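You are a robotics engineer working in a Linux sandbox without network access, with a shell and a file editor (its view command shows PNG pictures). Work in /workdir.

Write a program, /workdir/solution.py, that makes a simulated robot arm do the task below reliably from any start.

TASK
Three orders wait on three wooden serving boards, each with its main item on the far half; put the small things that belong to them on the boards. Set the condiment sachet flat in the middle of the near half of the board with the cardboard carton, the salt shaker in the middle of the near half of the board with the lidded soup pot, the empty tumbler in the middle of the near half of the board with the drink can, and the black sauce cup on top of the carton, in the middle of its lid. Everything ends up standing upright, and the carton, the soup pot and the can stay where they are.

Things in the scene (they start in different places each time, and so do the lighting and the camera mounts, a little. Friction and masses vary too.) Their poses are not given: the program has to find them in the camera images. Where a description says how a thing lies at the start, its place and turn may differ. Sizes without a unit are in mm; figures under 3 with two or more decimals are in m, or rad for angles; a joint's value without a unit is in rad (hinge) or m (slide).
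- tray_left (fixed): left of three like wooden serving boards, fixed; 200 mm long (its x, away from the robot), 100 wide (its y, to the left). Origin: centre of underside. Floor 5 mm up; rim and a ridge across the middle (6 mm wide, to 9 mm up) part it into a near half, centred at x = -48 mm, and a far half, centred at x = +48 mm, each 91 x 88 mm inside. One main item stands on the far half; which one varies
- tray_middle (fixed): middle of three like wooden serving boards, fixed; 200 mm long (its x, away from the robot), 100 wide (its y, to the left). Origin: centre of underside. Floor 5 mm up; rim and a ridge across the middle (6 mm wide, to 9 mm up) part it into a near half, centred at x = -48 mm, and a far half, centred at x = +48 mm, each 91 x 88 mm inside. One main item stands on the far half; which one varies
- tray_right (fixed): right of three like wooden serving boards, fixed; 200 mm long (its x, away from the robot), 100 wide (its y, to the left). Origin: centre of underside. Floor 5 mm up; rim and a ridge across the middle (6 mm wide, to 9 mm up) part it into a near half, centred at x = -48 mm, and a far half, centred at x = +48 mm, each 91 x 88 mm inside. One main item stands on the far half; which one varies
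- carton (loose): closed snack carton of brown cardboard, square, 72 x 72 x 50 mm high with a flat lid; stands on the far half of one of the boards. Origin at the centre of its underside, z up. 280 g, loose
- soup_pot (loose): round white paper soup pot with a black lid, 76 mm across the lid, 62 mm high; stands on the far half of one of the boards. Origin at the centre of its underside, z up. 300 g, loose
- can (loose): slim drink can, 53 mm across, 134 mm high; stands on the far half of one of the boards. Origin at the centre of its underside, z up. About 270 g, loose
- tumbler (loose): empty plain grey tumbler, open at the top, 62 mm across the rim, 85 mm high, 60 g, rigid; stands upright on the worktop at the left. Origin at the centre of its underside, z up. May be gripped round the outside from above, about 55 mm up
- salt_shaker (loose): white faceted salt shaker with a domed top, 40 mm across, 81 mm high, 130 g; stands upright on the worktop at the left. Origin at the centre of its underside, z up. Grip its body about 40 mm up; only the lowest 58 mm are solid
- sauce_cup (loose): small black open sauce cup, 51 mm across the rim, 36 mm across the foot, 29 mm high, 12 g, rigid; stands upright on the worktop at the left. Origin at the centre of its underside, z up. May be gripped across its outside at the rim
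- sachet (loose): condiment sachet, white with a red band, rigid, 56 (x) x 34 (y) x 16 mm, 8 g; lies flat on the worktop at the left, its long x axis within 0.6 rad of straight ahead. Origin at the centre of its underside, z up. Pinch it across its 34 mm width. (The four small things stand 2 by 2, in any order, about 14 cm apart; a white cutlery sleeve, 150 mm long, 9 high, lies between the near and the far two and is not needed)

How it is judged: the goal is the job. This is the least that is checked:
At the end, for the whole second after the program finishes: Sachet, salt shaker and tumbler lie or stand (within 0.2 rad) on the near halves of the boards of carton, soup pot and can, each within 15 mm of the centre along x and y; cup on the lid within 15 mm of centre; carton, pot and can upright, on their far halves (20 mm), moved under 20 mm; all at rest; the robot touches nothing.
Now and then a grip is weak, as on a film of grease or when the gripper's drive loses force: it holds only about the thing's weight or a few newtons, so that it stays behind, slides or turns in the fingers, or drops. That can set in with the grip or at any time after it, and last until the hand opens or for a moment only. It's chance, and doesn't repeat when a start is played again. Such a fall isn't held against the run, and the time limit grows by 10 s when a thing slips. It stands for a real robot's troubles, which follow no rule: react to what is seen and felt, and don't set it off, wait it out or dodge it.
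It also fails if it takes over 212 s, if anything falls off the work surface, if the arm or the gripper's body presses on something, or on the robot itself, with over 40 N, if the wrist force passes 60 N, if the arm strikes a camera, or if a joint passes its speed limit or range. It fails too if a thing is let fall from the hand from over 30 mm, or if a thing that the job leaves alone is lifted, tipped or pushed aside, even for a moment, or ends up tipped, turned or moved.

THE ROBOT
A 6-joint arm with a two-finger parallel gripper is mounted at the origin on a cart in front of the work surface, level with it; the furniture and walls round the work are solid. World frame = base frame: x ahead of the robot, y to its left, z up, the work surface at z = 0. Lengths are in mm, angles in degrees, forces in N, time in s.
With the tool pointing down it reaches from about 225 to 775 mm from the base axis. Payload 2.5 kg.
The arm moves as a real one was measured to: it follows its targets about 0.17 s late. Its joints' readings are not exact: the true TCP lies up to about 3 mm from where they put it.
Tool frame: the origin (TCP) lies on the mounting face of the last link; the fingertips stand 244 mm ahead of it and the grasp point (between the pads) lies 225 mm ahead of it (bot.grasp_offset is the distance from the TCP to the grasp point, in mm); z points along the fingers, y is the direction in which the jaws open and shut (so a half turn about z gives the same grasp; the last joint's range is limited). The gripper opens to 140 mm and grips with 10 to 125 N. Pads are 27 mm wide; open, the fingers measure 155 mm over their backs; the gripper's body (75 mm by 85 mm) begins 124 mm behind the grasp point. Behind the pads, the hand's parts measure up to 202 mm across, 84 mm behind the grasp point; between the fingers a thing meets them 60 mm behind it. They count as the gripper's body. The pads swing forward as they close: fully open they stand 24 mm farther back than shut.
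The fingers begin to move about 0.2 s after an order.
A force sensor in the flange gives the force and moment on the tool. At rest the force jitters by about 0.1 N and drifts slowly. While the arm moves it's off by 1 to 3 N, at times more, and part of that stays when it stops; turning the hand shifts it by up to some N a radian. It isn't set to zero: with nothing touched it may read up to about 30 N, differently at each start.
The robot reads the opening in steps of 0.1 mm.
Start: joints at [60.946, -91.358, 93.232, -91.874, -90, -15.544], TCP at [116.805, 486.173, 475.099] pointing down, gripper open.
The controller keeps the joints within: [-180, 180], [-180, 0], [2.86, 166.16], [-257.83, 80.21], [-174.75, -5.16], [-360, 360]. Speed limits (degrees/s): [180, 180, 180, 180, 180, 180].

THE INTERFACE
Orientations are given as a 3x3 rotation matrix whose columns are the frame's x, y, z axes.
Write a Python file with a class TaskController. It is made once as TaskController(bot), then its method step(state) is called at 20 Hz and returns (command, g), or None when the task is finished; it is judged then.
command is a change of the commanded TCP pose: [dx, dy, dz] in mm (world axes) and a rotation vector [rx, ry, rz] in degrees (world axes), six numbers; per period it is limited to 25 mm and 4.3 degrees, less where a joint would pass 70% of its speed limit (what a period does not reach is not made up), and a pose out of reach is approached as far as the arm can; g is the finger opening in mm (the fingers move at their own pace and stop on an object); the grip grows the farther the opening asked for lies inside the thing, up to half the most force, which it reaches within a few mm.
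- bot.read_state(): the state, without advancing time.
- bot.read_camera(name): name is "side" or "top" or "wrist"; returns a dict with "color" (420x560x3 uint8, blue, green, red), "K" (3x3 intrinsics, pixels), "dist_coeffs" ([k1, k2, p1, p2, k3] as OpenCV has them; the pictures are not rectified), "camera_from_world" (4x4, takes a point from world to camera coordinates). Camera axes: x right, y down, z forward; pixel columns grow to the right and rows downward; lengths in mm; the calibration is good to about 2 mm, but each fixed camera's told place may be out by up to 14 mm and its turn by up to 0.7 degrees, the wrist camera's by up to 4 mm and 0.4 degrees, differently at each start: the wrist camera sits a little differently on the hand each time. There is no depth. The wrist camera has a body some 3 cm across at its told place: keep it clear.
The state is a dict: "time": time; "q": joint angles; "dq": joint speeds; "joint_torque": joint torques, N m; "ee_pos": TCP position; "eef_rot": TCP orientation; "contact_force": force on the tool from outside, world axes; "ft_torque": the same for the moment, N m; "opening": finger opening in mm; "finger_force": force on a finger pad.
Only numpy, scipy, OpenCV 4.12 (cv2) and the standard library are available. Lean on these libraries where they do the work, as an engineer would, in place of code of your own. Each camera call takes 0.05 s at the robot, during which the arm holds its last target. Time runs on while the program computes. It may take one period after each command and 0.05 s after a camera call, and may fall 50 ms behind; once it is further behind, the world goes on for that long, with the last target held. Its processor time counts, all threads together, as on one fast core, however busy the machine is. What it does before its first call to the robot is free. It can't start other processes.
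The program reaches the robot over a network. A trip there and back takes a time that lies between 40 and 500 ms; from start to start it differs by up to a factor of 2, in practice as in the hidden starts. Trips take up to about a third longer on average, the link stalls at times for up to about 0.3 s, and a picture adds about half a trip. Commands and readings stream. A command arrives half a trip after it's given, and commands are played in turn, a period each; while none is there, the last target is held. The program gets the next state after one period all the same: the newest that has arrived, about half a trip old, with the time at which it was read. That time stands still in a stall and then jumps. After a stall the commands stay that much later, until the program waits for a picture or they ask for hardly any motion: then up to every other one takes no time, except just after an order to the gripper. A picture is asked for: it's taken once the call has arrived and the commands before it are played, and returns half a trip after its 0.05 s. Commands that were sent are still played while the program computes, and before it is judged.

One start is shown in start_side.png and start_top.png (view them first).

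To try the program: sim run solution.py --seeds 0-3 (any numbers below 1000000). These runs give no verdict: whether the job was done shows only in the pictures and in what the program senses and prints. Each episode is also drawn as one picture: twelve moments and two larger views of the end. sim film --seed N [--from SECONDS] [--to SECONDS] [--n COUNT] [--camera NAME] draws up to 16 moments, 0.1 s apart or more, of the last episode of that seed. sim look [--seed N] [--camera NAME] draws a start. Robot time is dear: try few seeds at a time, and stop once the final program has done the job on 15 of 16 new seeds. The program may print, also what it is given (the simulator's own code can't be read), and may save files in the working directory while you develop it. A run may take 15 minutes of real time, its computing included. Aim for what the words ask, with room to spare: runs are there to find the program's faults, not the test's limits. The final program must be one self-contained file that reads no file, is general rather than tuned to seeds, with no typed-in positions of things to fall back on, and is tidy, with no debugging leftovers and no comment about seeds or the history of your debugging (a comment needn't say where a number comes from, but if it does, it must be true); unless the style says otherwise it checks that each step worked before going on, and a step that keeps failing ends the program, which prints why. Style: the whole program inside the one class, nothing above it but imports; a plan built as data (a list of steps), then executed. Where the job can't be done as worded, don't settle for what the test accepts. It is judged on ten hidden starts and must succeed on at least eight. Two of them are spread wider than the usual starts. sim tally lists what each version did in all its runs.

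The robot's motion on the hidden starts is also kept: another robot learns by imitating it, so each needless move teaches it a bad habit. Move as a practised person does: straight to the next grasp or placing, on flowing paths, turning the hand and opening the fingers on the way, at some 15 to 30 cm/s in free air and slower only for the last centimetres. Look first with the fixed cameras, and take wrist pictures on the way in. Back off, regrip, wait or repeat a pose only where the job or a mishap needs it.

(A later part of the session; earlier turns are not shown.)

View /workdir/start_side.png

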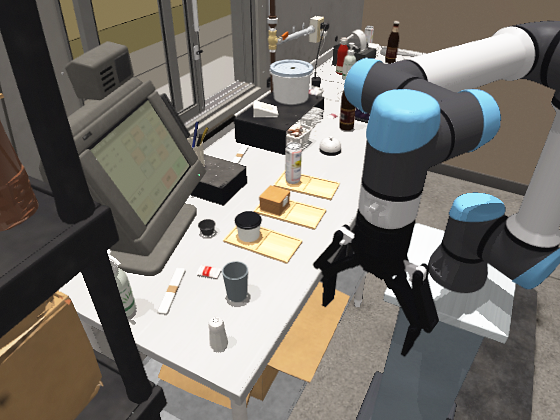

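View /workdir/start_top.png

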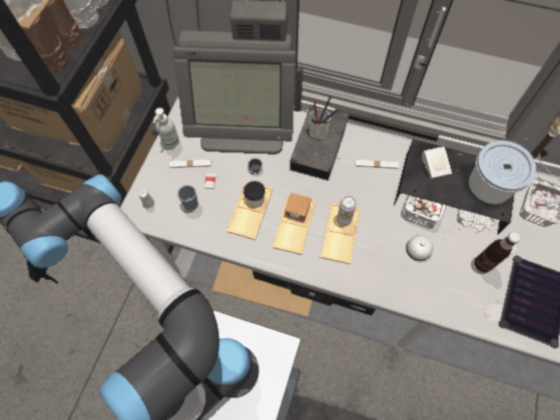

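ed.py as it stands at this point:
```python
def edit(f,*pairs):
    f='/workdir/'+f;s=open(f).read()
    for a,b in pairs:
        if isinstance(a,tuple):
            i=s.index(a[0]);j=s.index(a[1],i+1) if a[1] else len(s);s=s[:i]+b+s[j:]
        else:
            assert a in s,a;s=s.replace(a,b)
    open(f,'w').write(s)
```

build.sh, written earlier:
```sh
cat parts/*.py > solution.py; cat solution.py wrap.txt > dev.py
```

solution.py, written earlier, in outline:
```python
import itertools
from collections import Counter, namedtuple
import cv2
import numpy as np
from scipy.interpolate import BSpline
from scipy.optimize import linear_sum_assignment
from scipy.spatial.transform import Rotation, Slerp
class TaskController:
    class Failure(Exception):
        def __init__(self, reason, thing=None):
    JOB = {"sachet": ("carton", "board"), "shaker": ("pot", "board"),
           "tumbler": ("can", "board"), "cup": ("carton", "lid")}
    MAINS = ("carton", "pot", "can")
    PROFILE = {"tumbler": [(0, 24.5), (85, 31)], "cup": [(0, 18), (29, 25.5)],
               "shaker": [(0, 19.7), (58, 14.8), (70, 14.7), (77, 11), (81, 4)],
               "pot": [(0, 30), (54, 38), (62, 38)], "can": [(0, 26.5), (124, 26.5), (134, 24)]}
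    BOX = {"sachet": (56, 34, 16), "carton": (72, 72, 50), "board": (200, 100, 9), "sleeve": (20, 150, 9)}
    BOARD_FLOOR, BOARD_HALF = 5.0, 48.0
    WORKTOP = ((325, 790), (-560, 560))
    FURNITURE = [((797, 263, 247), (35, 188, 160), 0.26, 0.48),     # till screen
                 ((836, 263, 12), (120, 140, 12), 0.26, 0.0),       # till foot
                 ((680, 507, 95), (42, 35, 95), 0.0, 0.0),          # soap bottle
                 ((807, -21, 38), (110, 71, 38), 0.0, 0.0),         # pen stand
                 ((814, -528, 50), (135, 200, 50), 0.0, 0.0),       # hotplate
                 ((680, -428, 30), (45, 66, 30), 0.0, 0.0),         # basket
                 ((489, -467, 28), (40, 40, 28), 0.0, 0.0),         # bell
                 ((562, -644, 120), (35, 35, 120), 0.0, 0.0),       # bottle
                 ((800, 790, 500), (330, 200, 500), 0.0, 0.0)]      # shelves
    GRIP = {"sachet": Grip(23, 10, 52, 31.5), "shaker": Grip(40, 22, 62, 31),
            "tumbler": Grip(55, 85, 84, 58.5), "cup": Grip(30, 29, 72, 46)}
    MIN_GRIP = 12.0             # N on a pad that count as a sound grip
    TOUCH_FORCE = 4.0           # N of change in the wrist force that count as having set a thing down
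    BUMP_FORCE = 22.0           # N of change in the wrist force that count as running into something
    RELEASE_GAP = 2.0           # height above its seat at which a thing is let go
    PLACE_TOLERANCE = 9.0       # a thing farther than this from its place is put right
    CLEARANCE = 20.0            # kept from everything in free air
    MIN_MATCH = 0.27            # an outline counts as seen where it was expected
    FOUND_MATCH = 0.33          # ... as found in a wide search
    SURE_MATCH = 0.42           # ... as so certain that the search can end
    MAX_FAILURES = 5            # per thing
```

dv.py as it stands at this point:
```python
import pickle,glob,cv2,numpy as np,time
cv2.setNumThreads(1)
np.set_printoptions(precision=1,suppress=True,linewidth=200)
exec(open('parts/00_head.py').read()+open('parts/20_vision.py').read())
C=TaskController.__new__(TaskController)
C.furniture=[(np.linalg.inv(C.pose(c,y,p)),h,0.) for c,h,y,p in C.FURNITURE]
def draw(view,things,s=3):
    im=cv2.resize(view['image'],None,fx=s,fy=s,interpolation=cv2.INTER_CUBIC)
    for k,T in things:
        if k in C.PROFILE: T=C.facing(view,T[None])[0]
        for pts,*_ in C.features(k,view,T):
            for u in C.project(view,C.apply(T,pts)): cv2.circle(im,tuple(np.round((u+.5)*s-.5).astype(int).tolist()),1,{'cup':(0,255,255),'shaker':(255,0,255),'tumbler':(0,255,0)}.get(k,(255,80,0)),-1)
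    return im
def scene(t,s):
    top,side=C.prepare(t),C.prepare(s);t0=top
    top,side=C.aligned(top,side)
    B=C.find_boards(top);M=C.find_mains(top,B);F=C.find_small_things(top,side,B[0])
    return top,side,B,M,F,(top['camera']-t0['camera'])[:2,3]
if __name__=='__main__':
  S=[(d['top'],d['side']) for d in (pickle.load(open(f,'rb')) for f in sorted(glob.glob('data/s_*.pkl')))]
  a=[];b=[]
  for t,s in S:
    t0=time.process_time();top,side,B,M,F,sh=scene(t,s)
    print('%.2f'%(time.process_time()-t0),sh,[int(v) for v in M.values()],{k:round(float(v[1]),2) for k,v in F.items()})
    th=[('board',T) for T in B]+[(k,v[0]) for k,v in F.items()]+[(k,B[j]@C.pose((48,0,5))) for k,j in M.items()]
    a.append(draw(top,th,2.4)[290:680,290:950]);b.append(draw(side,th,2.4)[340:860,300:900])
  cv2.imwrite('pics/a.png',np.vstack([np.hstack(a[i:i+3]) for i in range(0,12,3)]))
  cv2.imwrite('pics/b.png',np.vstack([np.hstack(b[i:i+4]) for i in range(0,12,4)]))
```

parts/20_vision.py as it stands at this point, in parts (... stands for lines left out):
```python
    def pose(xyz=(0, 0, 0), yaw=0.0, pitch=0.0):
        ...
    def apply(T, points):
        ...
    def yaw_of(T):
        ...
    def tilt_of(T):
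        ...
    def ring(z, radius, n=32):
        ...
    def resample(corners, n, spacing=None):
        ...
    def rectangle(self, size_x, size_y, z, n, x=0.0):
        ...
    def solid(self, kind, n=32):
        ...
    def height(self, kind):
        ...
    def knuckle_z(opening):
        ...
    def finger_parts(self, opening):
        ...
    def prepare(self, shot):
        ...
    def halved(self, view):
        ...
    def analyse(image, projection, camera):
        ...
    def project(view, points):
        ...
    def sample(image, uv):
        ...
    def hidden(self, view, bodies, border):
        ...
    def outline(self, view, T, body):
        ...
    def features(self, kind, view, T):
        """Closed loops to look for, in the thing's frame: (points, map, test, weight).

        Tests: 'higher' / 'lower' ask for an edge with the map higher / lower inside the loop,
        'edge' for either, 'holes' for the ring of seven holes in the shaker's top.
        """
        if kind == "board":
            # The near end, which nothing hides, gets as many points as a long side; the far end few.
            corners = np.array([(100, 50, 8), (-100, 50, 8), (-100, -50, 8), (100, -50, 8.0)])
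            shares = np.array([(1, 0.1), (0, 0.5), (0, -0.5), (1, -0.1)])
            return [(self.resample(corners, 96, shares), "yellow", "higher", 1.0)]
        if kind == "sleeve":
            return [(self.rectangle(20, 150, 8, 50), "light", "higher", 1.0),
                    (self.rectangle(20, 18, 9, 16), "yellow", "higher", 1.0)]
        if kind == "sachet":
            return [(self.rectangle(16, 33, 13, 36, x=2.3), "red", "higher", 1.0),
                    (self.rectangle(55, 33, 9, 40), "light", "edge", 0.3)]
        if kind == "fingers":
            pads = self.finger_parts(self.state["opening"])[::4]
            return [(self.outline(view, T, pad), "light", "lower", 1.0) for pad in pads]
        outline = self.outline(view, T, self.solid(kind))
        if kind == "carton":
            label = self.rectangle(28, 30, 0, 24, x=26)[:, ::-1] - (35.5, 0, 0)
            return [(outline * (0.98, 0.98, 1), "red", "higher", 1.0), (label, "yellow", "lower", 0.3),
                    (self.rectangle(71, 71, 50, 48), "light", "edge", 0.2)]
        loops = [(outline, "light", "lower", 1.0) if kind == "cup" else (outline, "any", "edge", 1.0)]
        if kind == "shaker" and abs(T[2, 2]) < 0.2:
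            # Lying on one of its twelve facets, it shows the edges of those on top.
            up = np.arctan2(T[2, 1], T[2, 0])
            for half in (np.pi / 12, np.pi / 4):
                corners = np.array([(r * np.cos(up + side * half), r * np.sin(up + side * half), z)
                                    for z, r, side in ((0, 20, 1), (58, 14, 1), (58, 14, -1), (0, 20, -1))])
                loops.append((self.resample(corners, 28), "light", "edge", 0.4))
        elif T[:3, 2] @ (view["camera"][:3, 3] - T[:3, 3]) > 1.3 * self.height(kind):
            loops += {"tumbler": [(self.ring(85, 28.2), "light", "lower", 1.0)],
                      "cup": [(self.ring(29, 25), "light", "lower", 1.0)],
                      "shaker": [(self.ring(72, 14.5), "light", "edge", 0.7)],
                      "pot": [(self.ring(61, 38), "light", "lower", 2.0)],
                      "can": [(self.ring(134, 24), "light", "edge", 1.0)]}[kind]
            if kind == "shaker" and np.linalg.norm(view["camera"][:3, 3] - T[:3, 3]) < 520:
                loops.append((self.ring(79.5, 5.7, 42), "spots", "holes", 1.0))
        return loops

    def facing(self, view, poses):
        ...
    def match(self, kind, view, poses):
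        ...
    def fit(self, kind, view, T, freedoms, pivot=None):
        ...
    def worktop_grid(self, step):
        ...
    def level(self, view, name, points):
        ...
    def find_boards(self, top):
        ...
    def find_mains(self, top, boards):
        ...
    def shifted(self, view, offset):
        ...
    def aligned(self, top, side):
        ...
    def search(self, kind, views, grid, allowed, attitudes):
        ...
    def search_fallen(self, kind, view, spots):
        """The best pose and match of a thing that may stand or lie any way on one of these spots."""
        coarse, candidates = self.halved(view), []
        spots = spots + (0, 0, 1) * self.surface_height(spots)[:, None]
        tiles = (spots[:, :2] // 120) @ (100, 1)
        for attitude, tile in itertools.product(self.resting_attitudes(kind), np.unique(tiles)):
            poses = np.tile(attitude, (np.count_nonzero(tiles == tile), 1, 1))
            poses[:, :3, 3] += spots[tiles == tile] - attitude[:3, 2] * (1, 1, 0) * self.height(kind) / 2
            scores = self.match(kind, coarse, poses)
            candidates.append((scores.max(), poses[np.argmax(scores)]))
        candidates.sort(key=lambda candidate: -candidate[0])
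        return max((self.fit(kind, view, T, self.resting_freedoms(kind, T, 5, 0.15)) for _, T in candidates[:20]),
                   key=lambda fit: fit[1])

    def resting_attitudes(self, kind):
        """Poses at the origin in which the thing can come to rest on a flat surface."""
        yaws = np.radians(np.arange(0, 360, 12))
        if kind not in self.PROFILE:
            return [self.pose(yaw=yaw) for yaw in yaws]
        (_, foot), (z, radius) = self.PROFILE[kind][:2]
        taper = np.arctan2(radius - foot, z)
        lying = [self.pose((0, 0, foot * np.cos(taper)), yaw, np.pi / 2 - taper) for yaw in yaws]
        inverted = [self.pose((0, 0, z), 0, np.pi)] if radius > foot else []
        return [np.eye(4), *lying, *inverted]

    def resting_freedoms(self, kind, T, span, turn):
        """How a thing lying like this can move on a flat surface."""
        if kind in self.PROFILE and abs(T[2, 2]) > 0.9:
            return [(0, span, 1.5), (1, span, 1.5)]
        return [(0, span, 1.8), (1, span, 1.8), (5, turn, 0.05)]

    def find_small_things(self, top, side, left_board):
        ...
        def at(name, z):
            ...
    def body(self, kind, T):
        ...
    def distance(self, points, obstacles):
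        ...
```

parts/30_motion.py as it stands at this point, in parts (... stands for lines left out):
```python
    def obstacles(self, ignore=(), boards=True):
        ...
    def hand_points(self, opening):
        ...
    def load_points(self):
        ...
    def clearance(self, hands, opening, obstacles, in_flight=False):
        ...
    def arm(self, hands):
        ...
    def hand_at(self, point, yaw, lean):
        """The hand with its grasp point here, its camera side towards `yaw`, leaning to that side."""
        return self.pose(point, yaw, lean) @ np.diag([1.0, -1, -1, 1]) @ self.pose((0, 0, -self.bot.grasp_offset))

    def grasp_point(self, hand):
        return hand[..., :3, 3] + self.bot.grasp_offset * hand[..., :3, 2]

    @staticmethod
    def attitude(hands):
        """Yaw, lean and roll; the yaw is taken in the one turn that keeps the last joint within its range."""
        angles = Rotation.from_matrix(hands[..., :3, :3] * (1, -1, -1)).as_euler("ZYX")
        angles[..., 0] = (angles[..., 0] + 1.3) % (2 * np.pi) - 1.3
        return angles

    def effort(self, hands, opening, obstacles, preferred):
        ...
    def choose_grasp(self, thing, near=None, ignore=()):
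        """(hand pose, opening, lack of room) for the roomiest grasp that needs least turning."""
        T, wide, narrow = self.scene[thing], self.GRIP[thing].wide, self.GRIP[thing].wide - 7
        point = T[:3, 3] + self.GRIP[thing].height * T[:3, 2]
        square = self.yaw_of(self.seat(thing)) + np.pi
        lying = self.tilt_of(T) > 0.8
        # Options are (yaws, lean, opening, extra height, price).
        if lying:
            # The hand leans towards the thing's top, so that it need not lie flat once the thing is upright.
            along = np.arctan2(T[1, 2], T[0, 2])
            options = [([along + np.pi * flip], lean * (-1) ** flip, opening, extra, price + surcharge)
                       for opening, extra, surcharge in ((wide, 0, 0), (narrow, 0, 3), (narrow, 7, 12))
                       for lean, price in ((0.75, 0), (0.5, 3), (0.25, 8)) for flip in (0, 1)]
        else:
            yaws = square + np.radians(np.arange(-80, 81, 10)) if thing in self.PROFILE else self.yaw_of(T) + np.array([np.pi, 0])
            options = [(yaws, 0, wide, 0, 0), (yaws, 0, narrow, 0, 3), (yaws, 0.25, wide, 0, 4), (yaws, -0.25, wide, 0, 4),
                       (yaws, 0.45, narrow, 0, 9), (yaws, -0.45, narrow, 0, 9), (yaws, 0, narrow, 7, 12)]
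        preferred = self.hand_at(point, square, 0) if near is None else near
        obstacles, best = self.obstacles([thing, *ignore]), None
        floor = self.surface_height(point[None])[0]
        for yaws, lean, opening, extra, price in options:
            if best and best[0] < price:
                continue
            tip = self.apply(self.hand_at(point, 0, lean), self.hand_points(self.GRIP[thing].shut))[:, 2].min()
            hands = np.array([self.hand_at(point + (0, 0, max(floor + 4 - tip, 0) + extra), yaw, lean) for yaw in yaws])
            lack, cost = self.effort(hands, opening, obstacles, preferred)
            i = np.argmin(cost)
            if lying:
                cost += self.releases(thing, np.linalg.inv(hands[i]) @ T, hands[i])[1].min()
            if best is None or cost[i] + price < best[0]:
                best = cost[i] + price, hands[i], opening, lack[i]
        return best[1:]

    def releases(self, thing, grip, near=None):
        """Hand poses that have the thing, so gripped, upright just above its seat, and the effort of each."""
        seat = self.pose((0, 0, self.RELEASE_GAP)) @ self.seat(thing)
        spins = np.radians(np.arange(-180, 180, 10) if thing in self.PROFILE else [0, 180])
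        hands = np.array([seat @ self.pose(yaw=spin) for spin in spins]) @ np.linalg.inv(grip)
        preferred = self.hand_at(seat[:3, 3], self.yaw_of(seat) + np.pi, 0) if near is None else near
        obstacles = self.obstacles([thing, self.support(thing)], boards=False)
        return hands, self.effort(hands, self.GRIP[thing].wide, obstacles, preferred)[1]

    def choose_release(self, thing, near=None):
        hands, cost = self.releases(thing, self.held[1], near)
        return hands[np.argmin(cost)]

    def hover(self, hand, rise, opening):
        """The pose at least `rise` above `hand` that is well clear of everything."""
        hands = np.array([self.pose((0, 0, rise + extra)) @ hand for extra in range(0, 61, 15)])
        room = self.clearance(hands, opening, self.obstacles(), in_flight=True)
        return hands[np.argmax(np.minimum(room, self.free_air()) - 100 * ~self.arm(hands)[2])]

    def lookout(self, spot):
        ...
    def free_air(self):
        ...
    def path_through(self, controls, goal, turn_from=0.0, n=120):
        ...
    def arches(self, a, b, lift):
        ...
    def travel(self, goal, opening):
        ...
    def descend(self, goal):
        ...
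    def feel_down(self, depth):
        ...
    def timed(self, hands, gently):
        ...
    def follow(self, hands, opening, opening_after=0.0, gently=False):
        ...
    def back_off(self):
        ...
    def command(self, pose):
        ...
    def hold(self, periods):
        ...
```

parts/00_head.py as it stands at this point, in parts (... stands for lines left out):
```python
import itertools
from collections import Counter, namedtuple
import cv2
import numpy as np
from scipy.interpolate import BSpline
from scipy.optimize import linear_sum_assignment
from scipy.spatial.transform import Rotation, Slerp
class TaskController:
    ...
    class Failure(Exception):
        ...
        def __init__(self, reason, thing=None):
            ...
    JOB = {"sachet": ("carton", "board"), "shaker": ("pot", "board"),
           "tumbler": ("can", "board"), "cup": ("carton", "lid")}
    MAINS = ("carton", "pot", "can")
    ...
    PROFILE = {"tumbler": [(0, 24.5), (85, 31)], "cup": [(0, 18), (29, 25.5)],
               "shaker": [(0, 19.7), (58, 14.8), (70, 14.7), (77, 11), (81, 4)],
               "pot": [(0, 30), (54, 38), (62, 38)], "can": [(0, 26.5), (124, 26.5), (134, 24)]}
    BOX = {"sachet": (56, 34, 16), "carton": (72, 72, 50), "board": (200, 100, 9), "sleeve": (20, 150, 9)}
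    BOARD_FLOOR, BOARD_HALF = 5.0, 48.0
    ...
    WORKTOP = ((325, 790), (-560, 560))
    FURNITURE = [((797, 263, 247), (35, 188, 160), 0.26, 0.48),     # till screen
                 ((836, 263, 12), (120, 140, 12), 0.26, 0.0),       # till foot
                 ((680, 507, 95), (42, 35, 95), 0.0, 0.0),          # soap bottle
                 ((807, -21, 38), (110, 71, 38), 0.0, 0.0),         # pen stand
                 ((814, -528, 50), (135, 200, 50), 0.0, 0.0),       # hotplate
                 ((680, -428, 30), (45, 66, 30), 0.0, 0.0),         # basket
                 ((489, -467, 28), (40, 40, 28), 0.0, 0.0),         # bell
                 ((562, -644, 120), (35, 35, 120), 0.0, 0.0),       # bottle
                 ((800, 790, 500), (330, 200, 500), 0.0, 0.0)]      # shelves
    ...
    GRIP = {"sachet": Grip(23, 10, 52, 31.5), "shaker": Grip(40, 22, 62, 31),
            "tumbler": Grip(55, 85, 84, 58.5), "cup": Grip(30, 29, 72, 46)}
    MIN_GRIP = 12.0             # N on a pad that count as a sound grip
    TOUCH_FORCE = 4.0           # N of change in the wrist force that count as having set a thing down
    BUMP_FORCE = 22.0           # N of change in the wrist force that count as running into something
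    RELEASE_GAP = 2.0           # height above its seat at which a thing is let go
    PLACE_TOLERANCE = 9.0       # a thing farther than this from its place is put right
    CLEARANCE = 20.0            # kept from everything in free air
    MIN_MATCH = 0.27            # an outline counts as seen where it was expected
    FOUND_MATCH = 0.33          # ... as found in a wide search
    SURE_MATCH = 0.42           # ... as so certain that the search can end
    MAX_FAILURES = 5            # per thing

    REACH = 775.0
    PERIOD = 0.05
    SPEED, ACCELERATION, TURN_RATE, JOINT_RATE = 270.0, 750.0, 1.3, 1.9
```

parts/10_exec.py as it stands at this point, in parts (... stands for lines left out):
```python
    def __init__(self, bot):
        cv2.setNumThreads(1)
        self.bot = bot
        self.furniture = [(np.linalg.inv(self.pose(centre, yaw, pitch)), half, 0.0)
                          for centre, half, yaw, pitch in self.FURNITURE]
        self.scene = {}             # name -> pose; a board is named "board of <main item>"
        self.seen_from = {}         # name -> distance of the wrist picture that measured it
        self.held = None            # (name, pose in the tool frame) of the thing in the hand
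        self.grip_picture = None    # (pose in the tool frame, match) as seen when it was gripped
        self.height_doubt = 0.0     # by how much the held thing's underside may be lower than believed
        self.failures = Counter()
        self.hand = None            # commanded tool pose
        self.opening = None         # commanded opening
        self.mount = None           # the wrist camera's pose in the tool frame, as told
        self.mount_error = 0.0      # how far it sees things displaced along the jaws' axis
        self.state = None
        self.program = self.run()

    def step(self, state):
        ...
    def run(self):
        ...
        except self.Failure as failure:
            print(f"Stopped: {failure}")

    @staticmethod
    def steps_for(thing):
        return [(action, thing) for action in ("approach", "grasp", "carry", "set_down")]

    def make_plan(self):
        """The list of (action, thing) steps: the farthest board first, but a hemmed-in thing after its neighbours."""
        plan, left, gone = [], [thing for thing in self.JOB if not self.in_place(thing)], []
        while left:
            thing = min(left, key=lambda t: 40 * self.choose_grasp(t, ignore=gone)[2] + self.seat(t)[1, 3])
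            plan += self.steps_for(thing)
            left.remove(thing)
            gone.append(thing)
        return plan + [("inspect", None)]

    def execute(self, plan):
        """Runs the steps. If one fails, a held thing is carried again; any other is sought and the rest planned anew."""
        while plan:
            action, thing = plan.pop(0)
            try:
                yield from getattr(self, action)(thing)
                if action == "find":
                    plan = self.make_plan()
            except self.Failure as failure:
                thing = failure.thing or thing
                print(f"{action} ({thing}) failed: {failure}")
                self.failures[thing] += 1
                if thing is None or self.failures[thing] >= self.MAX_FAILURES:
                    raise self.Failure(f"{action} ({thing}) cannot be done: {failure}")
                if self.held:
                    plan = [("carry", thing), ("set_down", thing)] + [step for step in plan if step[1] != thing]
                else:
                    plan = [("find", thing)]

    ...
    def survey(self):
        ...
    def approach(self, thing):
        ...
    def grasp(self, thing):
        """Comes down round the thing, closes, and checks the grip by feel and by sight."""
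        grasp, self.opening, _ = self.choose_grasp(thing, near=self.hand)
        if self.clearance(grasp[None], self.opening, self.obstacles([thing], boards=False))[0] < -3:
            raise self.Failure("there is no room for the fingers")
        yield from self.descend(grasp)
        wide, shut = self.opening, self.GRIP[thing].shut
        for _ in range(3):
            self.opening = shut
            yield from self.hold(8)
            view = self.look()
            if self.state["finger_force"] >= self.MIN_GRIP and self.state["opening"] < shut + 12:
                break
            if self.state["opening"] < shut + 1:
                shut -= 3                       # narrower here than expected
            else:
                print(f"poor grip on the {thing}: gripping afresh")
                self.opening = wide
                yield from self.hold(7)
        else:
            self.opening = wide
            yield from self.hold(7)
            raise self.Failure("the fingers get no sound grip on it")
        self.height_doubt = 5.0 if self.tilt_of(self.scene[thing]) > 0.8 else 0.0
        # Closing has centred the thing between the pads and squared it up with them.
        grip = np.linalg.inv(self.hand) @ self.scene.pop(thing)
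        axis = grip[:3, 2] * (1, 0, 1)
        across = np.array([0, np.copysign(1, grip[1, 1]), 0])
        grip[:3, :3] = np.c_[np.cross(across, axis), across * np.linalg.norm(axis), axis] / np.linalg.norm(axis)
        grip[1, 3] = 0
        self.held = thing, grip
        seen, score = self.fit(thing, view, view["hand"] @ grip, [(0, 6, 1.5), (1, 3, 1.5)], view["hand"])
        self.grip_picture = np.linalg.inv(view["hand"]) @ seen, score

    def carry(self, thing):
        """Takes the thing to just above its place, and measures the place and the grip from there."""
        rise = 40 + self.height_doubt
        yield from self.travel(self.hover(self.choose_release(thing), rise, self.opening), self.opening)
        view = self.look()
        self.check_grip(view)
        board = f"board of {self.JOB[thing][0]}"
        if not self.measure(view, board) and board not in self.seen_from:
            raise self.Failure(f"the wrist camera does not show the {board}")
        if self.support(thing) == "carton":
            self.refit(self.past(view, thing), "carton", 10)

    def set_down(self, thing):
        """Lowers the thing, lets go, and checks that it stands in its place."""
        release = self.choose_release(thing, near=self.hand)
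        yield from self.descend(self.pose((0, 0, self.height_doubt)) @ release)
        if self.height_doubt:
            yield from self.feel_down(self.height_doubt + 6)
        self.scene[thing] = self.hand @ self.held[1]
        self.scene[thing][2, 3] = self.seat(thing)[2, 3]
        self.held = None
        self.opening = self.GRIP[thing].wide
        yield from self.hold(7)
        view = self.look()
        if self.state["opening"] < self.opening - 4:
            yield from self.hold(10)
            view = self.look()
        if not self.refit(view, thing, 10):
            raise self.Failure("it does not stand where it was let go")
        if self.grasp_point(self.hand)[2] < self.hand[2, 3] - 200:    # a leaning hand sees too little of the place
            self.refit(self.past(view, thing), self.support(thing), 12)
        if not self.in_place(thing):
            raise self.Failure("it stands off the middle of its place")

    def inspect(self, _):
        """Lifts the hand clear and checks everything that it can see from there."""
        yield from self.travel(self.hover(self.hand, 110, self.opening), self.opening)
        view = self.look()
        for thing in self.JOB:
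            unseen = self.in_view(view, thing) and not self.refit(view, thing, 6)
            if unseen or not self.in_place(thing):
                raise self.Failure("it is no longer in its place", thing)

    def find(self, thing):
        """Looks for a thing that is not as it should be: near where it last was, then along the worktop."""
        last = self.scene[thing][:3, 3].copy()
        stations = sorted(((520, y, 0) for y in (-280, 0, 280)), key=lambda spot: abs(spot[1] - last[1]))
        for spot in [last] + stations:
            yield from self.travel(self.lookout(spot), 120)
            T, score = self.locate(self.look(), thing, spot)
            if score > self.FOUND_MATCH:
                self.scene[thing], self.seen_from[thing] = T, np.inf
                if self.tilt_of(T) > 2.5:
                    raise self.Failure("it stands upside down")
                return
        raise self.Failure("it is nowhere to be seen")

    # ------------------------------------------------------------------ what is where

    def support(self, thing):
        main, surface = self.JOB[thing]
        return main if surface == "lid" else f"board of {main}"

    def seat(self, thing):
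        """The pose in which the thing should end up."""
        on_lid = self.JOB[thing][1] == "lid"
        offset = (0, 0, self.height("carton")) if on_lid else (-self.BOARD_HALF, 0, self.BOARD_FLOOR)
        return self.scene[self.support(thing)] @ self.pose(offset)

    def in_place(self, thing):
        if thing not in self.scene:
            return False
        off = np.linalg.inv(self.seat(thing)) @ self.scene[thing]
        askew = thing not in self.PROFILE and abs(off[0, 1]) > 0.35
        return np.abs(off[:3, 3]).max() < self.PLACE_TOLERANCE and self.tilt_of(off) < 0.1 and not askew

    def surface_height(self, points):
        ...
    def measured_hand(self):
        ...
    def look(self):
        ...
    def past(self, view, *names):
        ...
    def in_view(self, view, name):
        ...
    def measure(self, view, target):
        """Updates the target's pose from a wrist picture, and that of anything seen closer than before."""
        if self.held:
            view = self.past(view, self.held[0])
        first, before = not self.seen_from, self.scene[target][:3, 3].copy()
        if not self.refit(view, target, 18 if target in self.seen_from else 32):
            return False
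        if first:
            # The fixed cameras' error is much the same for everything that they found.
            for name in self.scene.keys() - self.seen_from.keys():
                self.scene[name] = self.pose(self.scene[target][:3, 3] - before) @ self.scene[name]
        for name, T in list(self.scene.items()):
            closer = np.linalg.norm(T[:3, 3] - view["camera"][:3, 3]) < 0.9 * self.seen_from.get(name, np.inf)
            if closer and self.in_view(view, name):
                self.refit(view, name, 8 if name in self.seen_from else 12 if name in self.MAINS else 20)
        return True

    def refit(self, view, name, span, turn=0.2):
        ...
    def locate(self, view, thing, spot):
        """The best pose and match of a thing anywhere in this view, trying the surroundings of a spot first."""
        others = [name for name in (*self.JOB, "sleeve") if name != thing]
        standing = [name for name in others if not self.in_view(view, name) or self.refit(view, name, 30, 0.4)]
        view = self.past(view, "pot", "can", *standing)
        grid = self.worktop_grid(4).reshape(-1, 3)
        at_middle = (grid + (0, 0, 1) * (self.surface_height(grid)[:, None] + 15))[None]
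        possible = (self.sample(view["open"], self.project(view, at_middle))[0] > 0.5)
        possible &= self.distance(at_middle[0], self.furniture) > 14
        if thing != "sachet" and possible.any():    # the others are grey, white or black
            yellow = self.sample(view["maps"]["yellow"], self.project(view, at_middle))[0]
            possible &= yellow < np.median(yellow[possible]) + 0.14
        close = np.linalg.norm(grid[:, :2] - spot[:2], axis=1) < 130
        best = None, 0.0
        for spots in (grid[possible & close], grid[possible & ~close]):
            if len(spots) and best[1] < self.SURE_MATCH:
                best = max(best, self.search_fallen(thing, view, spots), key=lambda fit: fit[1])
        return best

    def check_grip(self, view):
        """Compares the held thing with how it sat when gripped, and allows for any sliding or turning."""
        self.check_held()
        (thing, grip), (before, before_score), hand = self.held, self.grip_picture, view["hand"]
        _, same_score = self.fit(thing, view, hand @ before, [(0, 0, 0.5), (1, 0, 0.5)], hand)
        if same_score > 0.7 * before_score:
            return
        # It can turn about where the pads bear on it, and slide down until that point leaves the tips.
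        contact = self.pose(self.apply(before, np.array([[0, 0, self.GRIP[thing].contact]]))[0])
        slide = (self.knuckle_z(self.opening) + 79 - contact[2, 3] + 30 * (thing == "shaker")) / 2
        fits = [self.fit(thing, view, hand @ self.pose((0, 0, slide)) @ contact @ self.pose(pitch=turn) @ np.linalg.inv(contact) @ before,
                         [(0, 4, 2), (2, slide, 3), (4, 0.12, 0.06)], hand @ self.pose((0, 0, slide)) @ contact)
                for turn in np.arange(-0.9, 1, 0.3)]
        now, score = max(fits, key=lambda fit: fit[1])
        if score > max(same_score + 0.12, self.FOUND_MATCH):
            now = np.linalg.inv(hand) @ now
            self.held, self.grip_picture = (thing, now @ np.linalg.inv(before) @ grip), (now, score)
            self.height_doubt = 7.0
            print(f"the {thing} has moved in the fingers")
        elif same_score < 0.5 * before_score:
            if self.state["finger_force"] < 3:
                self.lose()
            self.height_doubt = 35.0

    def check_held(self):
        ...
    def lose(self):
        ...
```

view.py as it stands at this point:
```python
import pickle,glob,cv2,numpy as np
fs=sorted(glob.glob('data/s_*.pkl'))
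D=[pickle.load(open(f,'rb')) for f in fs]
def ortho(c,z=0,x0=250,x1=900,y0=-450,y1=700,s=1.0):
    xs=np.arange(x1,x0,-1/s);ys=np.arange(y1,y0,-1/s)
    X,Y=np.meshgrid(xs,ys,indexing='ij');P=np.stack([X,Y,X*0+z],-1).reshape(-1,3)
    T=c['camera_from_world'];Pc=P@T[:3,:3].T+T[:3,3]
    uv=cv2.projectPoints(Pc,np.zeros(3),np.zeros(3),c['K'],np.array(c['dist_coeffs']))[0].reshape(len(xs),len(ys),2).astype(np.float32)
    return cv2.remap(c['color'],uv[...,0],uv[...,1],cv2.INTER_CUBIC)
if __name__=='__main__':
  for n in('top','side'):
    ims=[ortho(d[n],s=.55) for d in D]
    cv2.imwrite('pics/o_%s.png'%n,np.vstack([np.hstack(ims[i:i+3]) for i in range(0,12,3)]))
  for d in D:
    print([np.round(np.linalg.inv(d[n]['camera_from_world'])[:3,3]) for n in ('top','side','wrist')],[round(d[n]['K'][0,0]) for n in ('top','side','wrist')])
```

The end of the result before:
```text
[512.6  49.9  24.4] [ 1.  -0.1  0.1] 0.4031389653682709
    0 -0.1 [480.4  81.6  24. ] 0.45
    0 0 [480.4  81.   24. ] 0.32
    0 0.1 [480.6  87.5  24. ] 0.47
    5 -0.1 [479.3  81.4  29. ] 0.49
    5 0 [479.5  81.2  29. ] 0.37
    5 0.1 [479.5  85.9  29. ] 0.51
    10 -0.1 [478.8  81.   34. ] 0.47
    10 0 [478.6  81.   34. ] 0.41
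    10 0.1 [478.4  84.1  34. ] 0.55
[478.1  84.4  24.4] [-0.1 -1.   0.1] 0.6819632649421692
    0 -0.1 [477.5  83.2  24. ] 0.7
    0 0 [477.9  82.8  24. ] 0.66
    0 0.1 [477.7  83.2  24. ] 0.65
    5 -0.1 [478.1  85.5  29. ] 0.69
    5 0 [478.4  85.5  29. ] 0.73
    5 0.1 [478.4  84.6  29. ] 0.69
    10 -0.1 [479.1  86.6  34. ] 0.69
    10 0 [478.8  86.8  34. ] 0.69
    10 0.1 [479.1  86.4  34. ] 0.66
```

```bash
cd /workdir; python3 - <<'E'
from ed import edit
edit('parts/20_vision.py',
('''        return max((self.fit(kind, view, T, self.resting_freedoms(kind, T, 5, 0.15)) for _, T in candidates[:20]),
                   key=lambda fit: fit[1])
''','''        fits = [self.fit(kind, view, T, self.resting_freedoms(kind, T, 5, 0.15)) for _, T in candidates[:20]]
        for T, _ in sorted(fits, key=lambda fit: -fit[1])[:6]:
            if self.posture(T) == "lying":      # one end may be propped up on a board's rim
                for propped in (T @ self.pose(pitch=-0.09), self.pose((0, 0, 7)) @ T @ self.pose(pitch=0.09)):
                    T2, score = self.fit(kind, view, propped, self.resting_freedoms(kind, T, 7, 0.1))
                    fits.append((T2, score - 0.05))
        return max(fits, key=lambda fit: fit[1])

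    def lying_pose(self, kind, yaw):
        """A round thing on its side at the origin, its top towards `yaw`."""
        (_, foot), (z, radius) = self.PROFILE[kind][:2]
        taper = np.arctan2(radius - foot, z)
        return self.pose((0, 0, foot * np.cos(taper)), yaw, np.pi / 2 - taper)
'''),
(('''        (_, foot), (z, radius) = self.PROFILE[kind][:2]
        taper = np.arctan2(radius - foot, z)
        lying =''','    def resting_freedoms'),'''        inverted = [] if kind == "shaker" else [self.pose((0, 0, self.height(kind)), 0, np.pi)]
        return [np.eye(4), *(self.lying_pose(kind, yaw) for yaw in yaws), *inverted]

'''),
('''    @staticmethod
    def tilt_of(T):
        return np.arccos(np.clip(T[2, 2], -1, 1))
''','''    @staticmethod
    def posture(T):
        return "upright" if T[2, 2] > 0.7 else "inverted" if T[2, 2] < -0.7 else "lying"
'''),
("if kind in self.PROFILE and abs(T[2, 2]) > 0.9:",'if kind in self.PROFILE and self.posture(T) != "lying":'),
('if kind == "shaker" and abs(T[2, 2]) < 0.2:','if kind == "shaker" and abs(T[2, 2]) < 0.25:'))
edit('parts/00_head.py',("SURE_MATCH = 0.42 ","SURE_MATCH = 0.43 "),("MAX_FAILURES = 5 ","MAX_FAILURES = 6 "))
edit('parts/10_exec.py',
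(('    @staticmethod\n    def steps_for','    def execute'),'''    def make_plan(self):
        """The list of (action, thing) steps: the farthest board first, but a hemmed-in thing after its neighbours."""
        plan = [("find", thing) for thing in sorted(self.missing)]
        left, gone = [thing for thing in self.JOB if not self.in_place(thing)], []
        while left:
            thing = min(left, key=lambda t: 40 * self.choose_grasp(t, ignore=gone)[2] + self.seat(t)[1, 3])
            plan += [(action, thing) for action in self.ACTIONS[self.posture(self.scene[thing])]]
            left.remove(thing)
            gone.append(thing)
        return plan + [("inspect", None)]

'''),
('''        self.failures = Counter()
''','''        self.failures = Counter()
        self.missing = set()        # things that a fall has knocked from where they were
'''),
('''                if self.held:
                    plan = [("carry", thing), ("set_down", thing)] + [step for step in plan if step[1] != thing]
                else:
                    plan = [("find", thing)]
''','''                if not self.held:
                    plan = [("find", thing)]
                elif action == "set_down":
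                    plan = [("carry", thing), (action, thing)] + plan
                else:
                    plan = [(action, thing)] + plan
'''),
("If one fails, a held thing is carried again; any other is sought and the rest planned anew.","One that fails with the thing in hand is tried again; else the thing is sought and the plan remade."),
("        wide, shut = self.opening, self.GRIP[thing].shut\n","""        upright = self.posture(self.scene[thing]) == "upright"
        wide, shut = self.opening, self.GRIP[thing].shut - (0 if upright else 2.5)
"""),
(('        self.height_doubt = 5.0','        seen, score'),'''        self.height_doubt = 0.0 if upright else 5.0
        grip = self.gripped(self.hand, self.scene.pop(thing))
        self.held = thing, grip
'''),
(('    def carry(','    def inspect('),'''    def carry(self, thing):
        """Takes the thing to just above its place, and measures the grip and the place from there."""
        release = self.choose_release(thing, self.seats(thing))
        yield from self.travel(self.hover(release, 40 + self.height_doubt, self.opening), self.opening)
        view = self.look()
        self.check_grip(view)
        board = f"board of {self.JOB[thing][0]}"
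        if self.looking_down():
            if not self.measure(view, board) and board not in self.seen_from:
                raise self.Failure(f"the wrist camera does not show the {board}")
            if self.support(thing) == "carton":
                self.refit(self.past(view, thing), "carton", 10)

    def set_down(self, thing):
        """Lowers the thing, lets go, and checks that it stands in its place."""
        yield from self.let_go(self.choose_release(thing, self.seats(thing), near=self.hand))
        self.scene[thing][2, 3] = self.seat(thing)[2, 3]
        view = self.look()
        if self.state["opening"] < self.opening - 4:
            yield from self.hold(10)
            view = self.look()
        if not self.refit(view, thing, 10):
            raise self.Failure("it does not stand where it was let go")
        if self.looking_down():
            self.refit(self.past(view, thing), self.support(thing), 12)
            if not self.in_place(thing):
                raise self.Failure("it stands off the middle of its place")

    def lay_down(self, thing):
        """Puts a thing that stood upside down on its side on a free part of the worktop: half way to upright."""
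        release = self.choose_release(thing, self.beds(thing, self.grasp_point(self.hand)), near=self.hand)
        yield from self.travel(self.hover(release, 35, self.opening), self.opening)
        yield from self.let_go(release)
        yield from self.hold(4)

    def let_go(self, release):
        """Lowers the held thing to the release pose, by feel if its height is in doubt, and opens the fingers."""
        yield from self.descend(self.pose((0, 0, self.height_doubt)) @ release)
        if self.height_doubt:
            yield from self.feel_down(self.height_doubt + 8)
        (thing, grip), self.held = self.held, None
        self.scene[thing] = self.hand @ grip
        self.opening = self.GRIP[thing].wide
        yield from self.hold(7)

'''),
(('        stations = sorted','    # ------------------------------------------------------------------ what is where'),'''        stations = sorted(((520, y, 0) for y in (-280, 0, 280)), key=lambda spot: abs(spot[1] - last[1]))
        self.missing.discard(thing)
        aside = 35 * (self.failures[thing] // 2) * (-1) ** self.failures[thing]     # a new view for each new try
        best = None, 0.0
        for spot in [last] + stations:
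            yield from self.travel(self.lookout(np.add(spot, (0, aside, 0))), 120)
            best = max(best, self.locate(self.look(), thing, spot), key=lambda fit: fit[1])
            if best[1] > (self.SURE_MATCH if thing != "shaker" else self.FOUND_MATCH + 0.03):
                break
        if best[1] < self.FOUND_MATCH:
            raise self.Failure("it is nowhere to be seen")
        self.scene[thing], self.seen_from[thing] = best[0], np.inf

'''),
('''    def in_place(self''','''    def seats(self, thing):
        """The seat in every spin about the vertical that is as good."""
        spins = np.arange(-180, 180, 10) if thing in self.PROFILE else (0, 180)
        return [self.seat(thing) @ self.pose(yaw=np.radians(spin)) for spin in spins]

    def beds(self, thing, point):
        """Poses in which the thing lies crosswise on the roomiest bit of worktop near this point."""
        spots = self.worktop_grid(20)[4:14].reshape(-1, 3)
        room = self.distance(spots + (0, 0, 5), self.obstacles([thing]))
        room = np.minimum(room, self.WORKTOP[1][1] - np.abs(spots[:, 1]) - 60)
        spot = spots[np.argmax(np.minimum(room, 100) - 0.1 * np.linalg.norm(spots - point, axis=1))]
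        return [self.pose(spot) @ self.lying_pose(thing, yaw) @ self.pose((0, 0, -self.height(thing) / 2), spin)
                for yaw in np.radians([-110, -90, -70, 70, 90, 110]) for spin in (0, np.pi)]

    def looking_down(self):
        return self.hand[2, 2] < -0.85

    @staticmethod
    def gripped(hand, T):
        """A thing's pose in the tool frame once the fingers have centred it and squared it up with the pads."""
        grip = np.linalg.inv(hand) @ T
        axis = grip[:3, 2] * (1, 0, 1) / np.hypot(grip[0, 2], grip[2, 2])
        across = np.array([0, np.copysign(1, grip[1, 1]), 0])
        grip[:3, :3] = np.c_[np.cross(across, axis), across, axis]
        grip[1, 3] = 0
        return grip

    def in_place(self'''),
("self.tilt_of(off) < 0.1","off[2, 2] > np.cos(0.1)"),
('''        for name, T in list(self.scene.items()):
            closer''','''        self.refresh(view, self.scene)
        return True

    def refresh(self, view, names):
        for name in list(names):
            T = self.scene[name]
            closer'''),
(''' else 12 if name in self.MAINS else 20)
        return True
''',''' else 12 if name in self.MAINS else 20)
'''),
('''        view = self.past(view, "pot", "can", *standing)
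''','''        self.missing |= set(others) - set(standing) - {"sleeve"}
        self.refresh(view, [name for name in self.scene if name not in (*others, thing)])
        view = self.past(view, "pot", "can", *standing)
'''),
('''        elif same_score < 0.5 * before_score:
            if self.state["finger_force"] < 3:
                self.lose()
''','''        elif self.state["finger_force"] < 1:
            self.lose()
        elif same_score < 0.5 * before_score:
'''))
edit('parts/00_head.py',('''    MAINS = (''','''    # The steps for a thing by how it rests. One that had fallen over is looked at from above afterwards.
    ACTIONS = {"upright": ("approach", "grasp", "carry", "set_down"),
               "lying": ("approach", "grasp", "carry", "set_down", "find"),
               "inverted": ("approach", "grasp", "lay_down", "find")}
    MAINS = ('''))
edit('parts/30_motion.py',
('''        lying = self.tilt_of(T) > 0.8
''','''        posture = self.posture(T)
'''),
("        if lying:\n            # The hand",'        if posture == "lying":\n            # The hand'),
('''        else:
            yaws = square''','''        elif posture == "inverted":
            point[2] = T[2, 3] - 0.4 * self.height(thing)
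            yaws = np.radians(np.arange(0, 360, 15))
            options = [(yaws, lean, opening, extra, price + surcharge)
                       for opening, extra, surcharge in ((wide, 0, 0), (narrow, 0, 3), (narrow, 6, 12))
                       for lean, price in ((0.85, 0), (-0.85, 0), (0.6, 5), (-0.6, 5))]
        else:
            yaws = square'''),
('''            if lying:
                cost += self.releases(thing, np.linalg.inv(hands[i]) @ T, hands[i])[1].min()
''','''            if posture != "upright":
                goals = self.seats(thing) if posture == "lying" else self.beds(thing, point)
                cost += self.releases(thing, self.gripped(hands[i], T), goals, hands[i])[1].min()
'''),
(('    def releases(','    def hover('),'''    def releases(self, thing, grip, goals, near):
        """Hand poses that have the thing, so gripped, just above each goal pose, and the effort of each."""
        hands = self.pose((0, 0, self.RELEASE_GAP)) @ np.array(goals) @ np.linalg.inv(grip)
        obstacles = self.obstacles([thing, self.support(thing)], boards=False)
        cost = self.effort(hands, self.GRIP[thing].wide, obstacles, near)[1]
        return hands, cost + 1000 * (hands[:, 2, 2] > -0.2)

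    def choose_release(self, thing, goals, near=None):
        if near is None:
            near = self.hand_at((0, 0, 0), self.yaw_of(self.seat(thing)) + np.pi, 0)
        hands, cost = self.releases(thing, self.held[1], goals, near)
        return hands[np.argmin(cost)]

'''))
edit('wrap.txt',("'inspect','find'","'inspect','find','lay_down'"))
E
sh build.sh; cat > fake2.py <<'E'
# dry runs of the recovery planner: things fallen over at random places
import pickle,glob,numpy as np,time,sys,io,contextlib,collections
np.set_printoptions(precision=1,suppress=True,linewidth=200)
from solution import TaskController as B
class Bot:
    grasp_offset=225.1
    def read_camera(s,n): return s.d[n]
    def read_state(s): return s.st
class T(B):
    def survey(s):
        s.scene={k:v.copy() for k,v in s.sc.items()};s.mount=s.m;s.seen_from={k:300 for k in s.scene}
    def look(s): return {'hand':s.hand}
    def past(s,v,*a): return v
    def measure(s,v,t): return True
    def refit(s,*a): return True
    def in_view(s,*a): return True
    def fit(s,k,v,T,*a): return T,1
    def check_grip(s,*a): return None
    def feel_down(s,d): yield s.command(s.pose((0,0,-s.height_doubt-2))@s.hand)
    def locate(s,v,t,spot): return s.scene[t],1
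    def follow(s,h,*a,**k):
        s.mins.append(round(s.clearance(h[::3],s.opening,s.obstacles(boards=False)).min()));s.low=min(s.low,s.apply(h,s.hand_points(s.opening))[...,2].min())
        s.lean=max(s.lean,np.degrees(np.arccos(-h[:,2,2].max())))
        yield from B.follow(s,h,*a,**k)
rng=np.random.default_rng(int(sys.argv[1]));res=collections.Counter()
for f in sorted(glob.glob('data/s_*.pkl')):
  b=Bot();b.d=pickle.load(open(f,'rb'));st0=b.st=b.d['state'];c0=B(b);c0.state=b.st;c0.hand=c0.measured_hand();c0.survey()
  for trial in range(5):
    c=T(b);b.st=st0;c.sc=dict(c0.scene);c.m=c0.mount;c.mins=[];c.low=99;c.lean=0
    th=['shaker','tumbler','cup','cup','tumbler'][trial]
    while True:
        u=rng.uniform();p=(1-u)*c0.scene[th][:3,3]+u*c0.seat(th)[:3,3]+np.r_[rng.normal(0,40,2),0];p[2]=c0.surface_height(p[None])[0]
        X=c.pose(p)@(c.lying_pose(th,rng.uniform(0,6.28)) if trial<3 else c.pose((0,0,c.height(th)),0,np.pi))
        if p[0]>350 and c0.distance(c.apply(X,c.solid(th)),c0.obstacles([th],False)).min()>3: break
    c.sc[th]=X;n=0;out=io.StringIO();cpu=0;q=np.radians(st0['q']);qs=[]
    with contextlib.redirect_stdout(out):
      while True:
        t=time.process_time();r=c.step(b.st);cpu=max(cpu,time.process_time()-t)
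        if r is None:break
        n+=1;qn=c.arm(c.hand[None])[0][0];q=q+(qn-q+np.pi)%(2*np.pi)-np.pi;qs.append(q);b.st=dict(b.st,opening=r[1],finger_force=20.,q=np.degrees(q))
    o=out.getvalue().strip().split('\n');res[(th,trial>2,o[-1][:4])]+=1;qs=np.degrees(qs)
    if len(o)>1 or min(c.mins)<3 or '-v' in sys.argv: print(th,c.posture(X),X[:3,3],X[:3,2],'T%.0f min %d low %.1f lean %d cpu %.2f'%(n*.05,min(c.mins),c.low,c.lean,cpu),'q6',qs[:,5].min().round(),'dq',(np.abs(np.diff(qs,axis=0)).max()*20).round(),len(o),o[0][:70])
print(res)
E
OMP_NUM_THREADS=1 python3 fake2.py 0 -v
```

```text
shaker lying [484.7 223.   19.6] [-0.1 -1.  -0.1] T38 min 9 low 4.7 lean 28 cpu 1.10 q6 -276.0 dq 109.0 7 grasp (shaker) failed: there is no room for the fingers
tumbler lying [479.7  25.6  24.4] [1.  0.  0.1] T30 min 9 low 4.7 lean 14 cpu 1.23 q6 -210.0 dq 88.0 7 grasp (tumbler) failed: there is no room for the fingers
cup lying [ 477.8 -112.7   17.4] [-0.9  0.5  0.3] T28 min -2 low 3.8 lean 46 cpu 1.03 q6 -214.0 dq 106.0 1 Done: all four things are in place.
cup inverted [578.5 202.1  29. ] [ 0.  0. -1.] T41 min -4 low -5.9 lean 55 cpu 0.59 q6 -247.0 dq 109.0 1 Done: all four things are in place.
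tumbler inverted [539.   37.8  85. ] [ 0.  0. -1.] T42 min 9 low 4.3 lean 48 cpu 0.58 q6 -262.0 dq 91.0 1 Done: all four things are in place.
shaker lying [ 403.7 -314.9   24.6] [-0.6 -0.8 -0.1] T29 min 9 low 3.9 lean 51 cpu 0.51 q6 -321.0 dq 104.0 1 Done: all four things are in place.
tumbler lying [419.1  -6.4  29.4] [-0.2 -1.   0.1] T29 min 9 low 4.7 lean 42 cpu 0.50 q6 -322.0 dq 106.0 1 Done: all four things are in place.
cup lying [588.6  90.5  17.4] [ 0.7 -0.6  0.3] T30 min 9 low 3.8 lean 46 cpu 0.99 q6 -244.0 dq 106.0 1 Done: all four things are in place.
cup inverted [577.8 -21.4  29. ] [ 0.  0. -1.] T39 min 9 low -16.7 lean 70 cpu 0.84 q6 -230.0 dq 106.0 1 Done: all four things are in place.
tumbler inverted [479.5 194.5  85. ] [ 0.  0. -1.] T38 min 9 low 4.3 lean 48 cpu 0.47 q6 -272.0 dq 106.0 1 Done: all four things are in place.
shaker lying [509.3  71.1  19.6] [-0.7 -0.7 -0.1] T36 min 9 low 4.7 lean 28 cpu 1.23 q6 -253.0 dq 100.0 7 grasp (shaker) failed: there is no room for the fingers
tumbler lying [420.4 -32.7  29.4] [0.6 0.8 0.1] T38 min 9 low 4.7 lean 42 cpu 1.22 q6 -240.0 dq 95.0 7 grasp (tumbler) failed: there is no room for the fingers
cup lying [508.6  23.5  17.4] [0.9 0.3 0.3] T32 min 9 low 3.8 lean 46 cpu 0.80 q6 -240.0 dq 95.0 1 Done: all four things are in place.
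cup inverted [432.  161.9  29. ] [ 0.  0. -1.] T41 min 9 low -4.4 lean 55 cpu 0.46 q6 -240.0 dq 97.0 1 Done: all four things are in place.
tumbler inverted [423.8 162.6  85. ] [ 0.  0. -1.] T42 min 9 low 4.3 lean 48 cpu 0.49 q6 -240.0 dq 109.0 1 Done: all four things are in place.
shaker lying [524.3 178.   19.6] [ 0.8  0.6 -0.1] T30 min 9 low 3.9 lean 66 cpu 1.20 q6 -325.0 dq 102.0 1 Done: all four things are in place.
tumbler lying [551.3 220.5  24.4] [ 1.  -0.3  0.1] T30 min 9 low 4.7 lean 71 cpu 1.14 q6 -212.0 dq 109.0 1 Done: all four things are in place.
cup lying [456.8 165.4  22.4] [-0.1 -1.   0.3] T30 min -15 low 4.7 lean 42 cpu 1.13 q6 -220.0 dq 97.0 1 Done: all four things are in place.
cup inverted [469.2 156.7  34. ] [ 0.  0. -1.] T39 min -10 low -16.7 lean 70 cpu 0.94 q6 -212.0 dq 106.0 1 Done: all four things are in place.
tumbler inverted [466.5 182.7  90. ] [ 0.  0. -1.] T42 min 9 low 4.7 lean 56 cpu 0.86 q6 -229.0 dq 109.0 1 Done: all four things are in place.
shaker lying [ 366.9 -181.2   24.6] [ 0.1  1.  -0.1] T29 min 9 low 3.9 lean 51 cpu 1.05 q6 -222.0 dq 78.0 1 Done: all four things are in place.
tumbler lying [412.6 128.6  29.4] [-0.1 -1.   0.1] T30 min 9 low 4.7 lean 42 cpu 1.15 q6 -219.0 dq 97.0 1 Done: all four things are in place.
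cup lying [552.3 -13.4  17.4] [1.  0.1 0.3] T29 min 9 low 3.8 lean 46 cpu 0.41 q6 -219.0 dq 97.0 1 Done: all four things are in place.
cup inverted [523.8  11.9  29. ] [ 0.  0. -1.] T40 min 2 low -5.9 lean 55 cpu 0.85 q6 -220.0 dq 97.0 1 Done: all four things are in place.
tumbler inverted [559.6 220.9  85. ] [ 0.  0. -1.] T38 min 9 low 4.3 lean 48 cpu 0.62 q6 -219.0 dq 97.0 1 Done: all four things are in place.
shaker lying [517.2  80.7  19.6] [-0.9 -0.4 -0.1] T34 min 9 low 3.9 lean 66 cpu 0.85 q6 -234.0 dq 94.0 1 Done: all four things are in place.
tumbler lying [535.9  26.1  24.4] [0.2 1.  0.1] T34 min 9 low 4.7 lean 42 cpu 1.07 q6 -239.0 dq 94.0 1 Done: all four things are in place.
cup lying [ 491.5 -210.2   22.4] [-0.8  0.5  0.3] T34 min 9 low 4.7 lean 28 cpu 0.81 q6 -247.0 dq 100.0 7 grasp (cup) failed: there is no room for the fingers
cup inverted [568.6  52.9  29. ] [ 0.  0. -1.] T40 min 9 low -4.4 lean 55 cpu 0.62 q6 -298.0 dq 107.0 1 Done: all four things are in place.
tumbler inverted [ 504.4 -155.4   85. ] [ 0.  0. -1.] T41 min 9 low 4.3 lean 48 cpu 0.66 q6 -288.0 dq 97.0 1 Done: all four things are in place.
shaker lying [ 489.9 -129.8   19.6] [-0.9  0.5 -0.1] T31 min 9 low 4.7 lean 28 cpu 1.25 q6 -214.0 dq 102.0 7 grasp (shaker) failed: there is no room for the fingers
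tumbler lying [468.2  11.8  29.4] [0.9 0.5 0.1] T31 min 9 low 4.7 lean 42 cpu 1.12 q6 -218.0 dq 104.0 7 grasp (tumbler) failed: there is no room for the fingers
cup lying [368.8 217.9  17.4] [ 0.2 -1.   0.3] T27 min 9 low 3.8 lean 42 cpu 0.55 q6 -218.0 dq 94.0 1 Done: all four things are in place.
cup inverted [430.  284.5  29. ] [ 0.  0. -1.] T36 min 9 low -4.4 lean 55 cpu 0.44 q6 -218.0 dq 109.0 1 Done: all four things are in place.
tumbler inverted [475.1 -35.9  90. ] [ 0.  0. -1.] T39 min 9 low 4.3 lean 48 cpu 0.50 q6 -271.0 dq 104.0 1 Done: all four things are in place.
shaker lying [445.8 -82.3  19.6] [ 0.9 -0.5 -0.1] T32 min 9 low 4.7 lean 28 cpu 1.57 q6 -228.0 dq 101.0 7 grasp (shaker) failed: there is no room for the fingers
tumbler lying [379.  -67.4  24.4] [-0.8  0.6  0.1] T24 min -3 low 4.7 lean 0 cpu 1.14 q6 -217.0 dq 90.0 7 approach (tumbler) failed: there is no free way for the hand
cup lying [528.1 106.3  17.4] [ 1.  -0.1  0.3] T30 min 5 low 3.8 lean 46 cpu 0.72 q6 -252.0 dq 101.0 1 Done: all four things are in place.
cup inverted [505.5  93.2  29. ] [ 0.  0. -1.] T37 min -2 low -4.4 lean 55 cpu 0.48 q6 -228.0 dq 103.0 1 Done: all four things are in place.
tumbler inverted [ 394.1 -118.2   90. ] [ 0.  0. -1.] T41 min 9 low 4.3 lean 48 cpu 0.78 q6 -297.0 dq 108.0 2 approach (tumbler) failed: there is no free way for the hand
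shaker lying [475.9 185.9  19.6] [ 0.7 -0.7 -0.1] T28 min 9 low 3.9 lean 51 cpu 0.74 q6 -294.0 dq 108.0 1 Done: all four things are in place.
tumbler lying [ 383.7 -253.9   24.4] [0.3 0.9 0.1] T28 min -11 low 4.7 lean 71 cpu 1.18 q6 -321.0 dq 103.0 1 Done: all four things are in place.
cup lying [592.9 -14.9  17.4] [0.4 0.9 0.3] T29 min 7 low 3.8 lean 46 cpu 1.17 q6 -242.0 dq 108.0 1 Done: all four things are in place.
cup inverted [580.8  20.3  29. ] [ 0.  0. -1.] T38 min -11 low -16.7 lean 70 cpu 0.85 q6 -329.0 dq 108.0 1 Done: all four things are in place.
tumbler inverted [ 402.1 -213.    90. ] [ 0.  0. -1.] T39 min 9 low 4.7 lean 56 cpu 0.58 q6 -288.0 dq 108.0 1 Done: all four things are in place.
shaker lying [475.3 243.2  19.6] [-0.9  0.5 -0.1] T33 min 9 low 3.9 lean 51 cpu 0.76 q6 -244.0 dq 88.0 1 Done: all four things are in place.
tumbler lying [ 523.5 -105.    24.4] [-0.3 -1.   0.1] T31 min 5 low 4.0 lean 42 cpu 1.01 q6 -315.0 dq 104.0 1 Done: all four things are in place.
cup lying [693.9  81.9  17.4] [-0.9  0.4  0.3] T29 min 5 low 4.0 lean 61 cpu 0.98 q6 -240.0 dq 86.0 1 Done: all four things are in place.
cup inverted [544.2  22.6  29. ] [ 0.  0. -1.] T39 min 6 low -16.7 lean 70 cpu 0.95 q6 -216.0 dq 100.0 1 Done: all four things are in place.
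tumbler inverted [ 548.1 -164.1   90. ] [ 0.  0. -1.] T41 min 9 low 4.0 lean 48 cpu 0.56 q6 -303.0 dq 108.0 1 Done: all four things are in place.
shaker lying [477.3 -92.7  19.6] [-0.8  0.6 -0.1] T33 min 8 low 4.7 lean 66 cpu 1.29 q6 -225.0 dq 103.0 1 Done: all four things are in place.
tumbler lying [465.9 108.9  24.4] [-0.9  0.5  0.1] T33 min 9 low 4.7 lean 56 cpu 0.75 q6 -270.0 dq 103.0 1 Done: all four things are in place.
cup lying [420.2 -50.4  17.4] [-0.4 -0.9  0.3] T30 min 9 low 3.8 lean 46 cpu 0.96 q6 -301.0 dq 108.0 1 Done: all four things are in place.
cup inverted [ 457.4 -325.3   34. ] [ 0.  0. -1.] T40 min -14 low -4.4 lean 55 cpu 0.78 q6 -227.0 dq 103.0 1 Done: all four things are in place.
tumbler inverted [489.3  18.5  85. ] [ 0.  0. -1.] T40 min 9 low 4.3 lean 48 cpu 0.57 q6 -258.0 dq 103.0 1 Done: all four things are in place.
shaker lying [414.8 -83.2  24.6] [-0.2  1.  -0.1] T39 min 9 low 4.7 lean 42 cpu 1.25 q6 -215.0 dq 109.0 7 grasp (shaker) failed: there is no room for the fingers
tumbler lying [560.7 317.6  24.4] [-1.   0.1  0.1] T32 min 9 low 4.7 lean 42 cpu 1.08 q6 -265.0 dq 105.0 1 Done: all four things are in place.
cup lying [507.1 133.2  17.4] [-0.5  0.8  0.3] T32 min 9 low 3.8 lean 42 cpu 0.58 q6 -226.0 dq 105.0 1 Done: all four things are in place.
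cup inverted [468.6 228.3  29. ] [ 0.  0. -1.] T39 min 9 low -4.4 lean 55 cpu 0.43 q6 -226.0 dq 105.0 1 Done: all four things are in place.
tumbler inverted [484.2  -6.   85. ] [ 0.  0. -1.] T40 min 9 low 4.0 lean 48 cpu 0.63 q6 -265.0 dq 107.0 1 Done: all four things are in place.
Counter({('cup', True, 'Done'): 12, ('tumbler', True, 'Done'): 12, ('cup', False, 'Done'): 11, ('tumbler', False, 'Done'): 8, ('shaker', False, 'Done'): 7, ('shaker', False, 'Stop'): 5, ('tumbler', False, 'Stop'): 4, ('cup', False, 'Stop'): 1})
/workdir/fake2.py:23: RuntimeWarning: invalid value encountered in arccos
  s.lean=max(s.lean,np.degrees(np.arccos(-h[:,2,2].max())))
```

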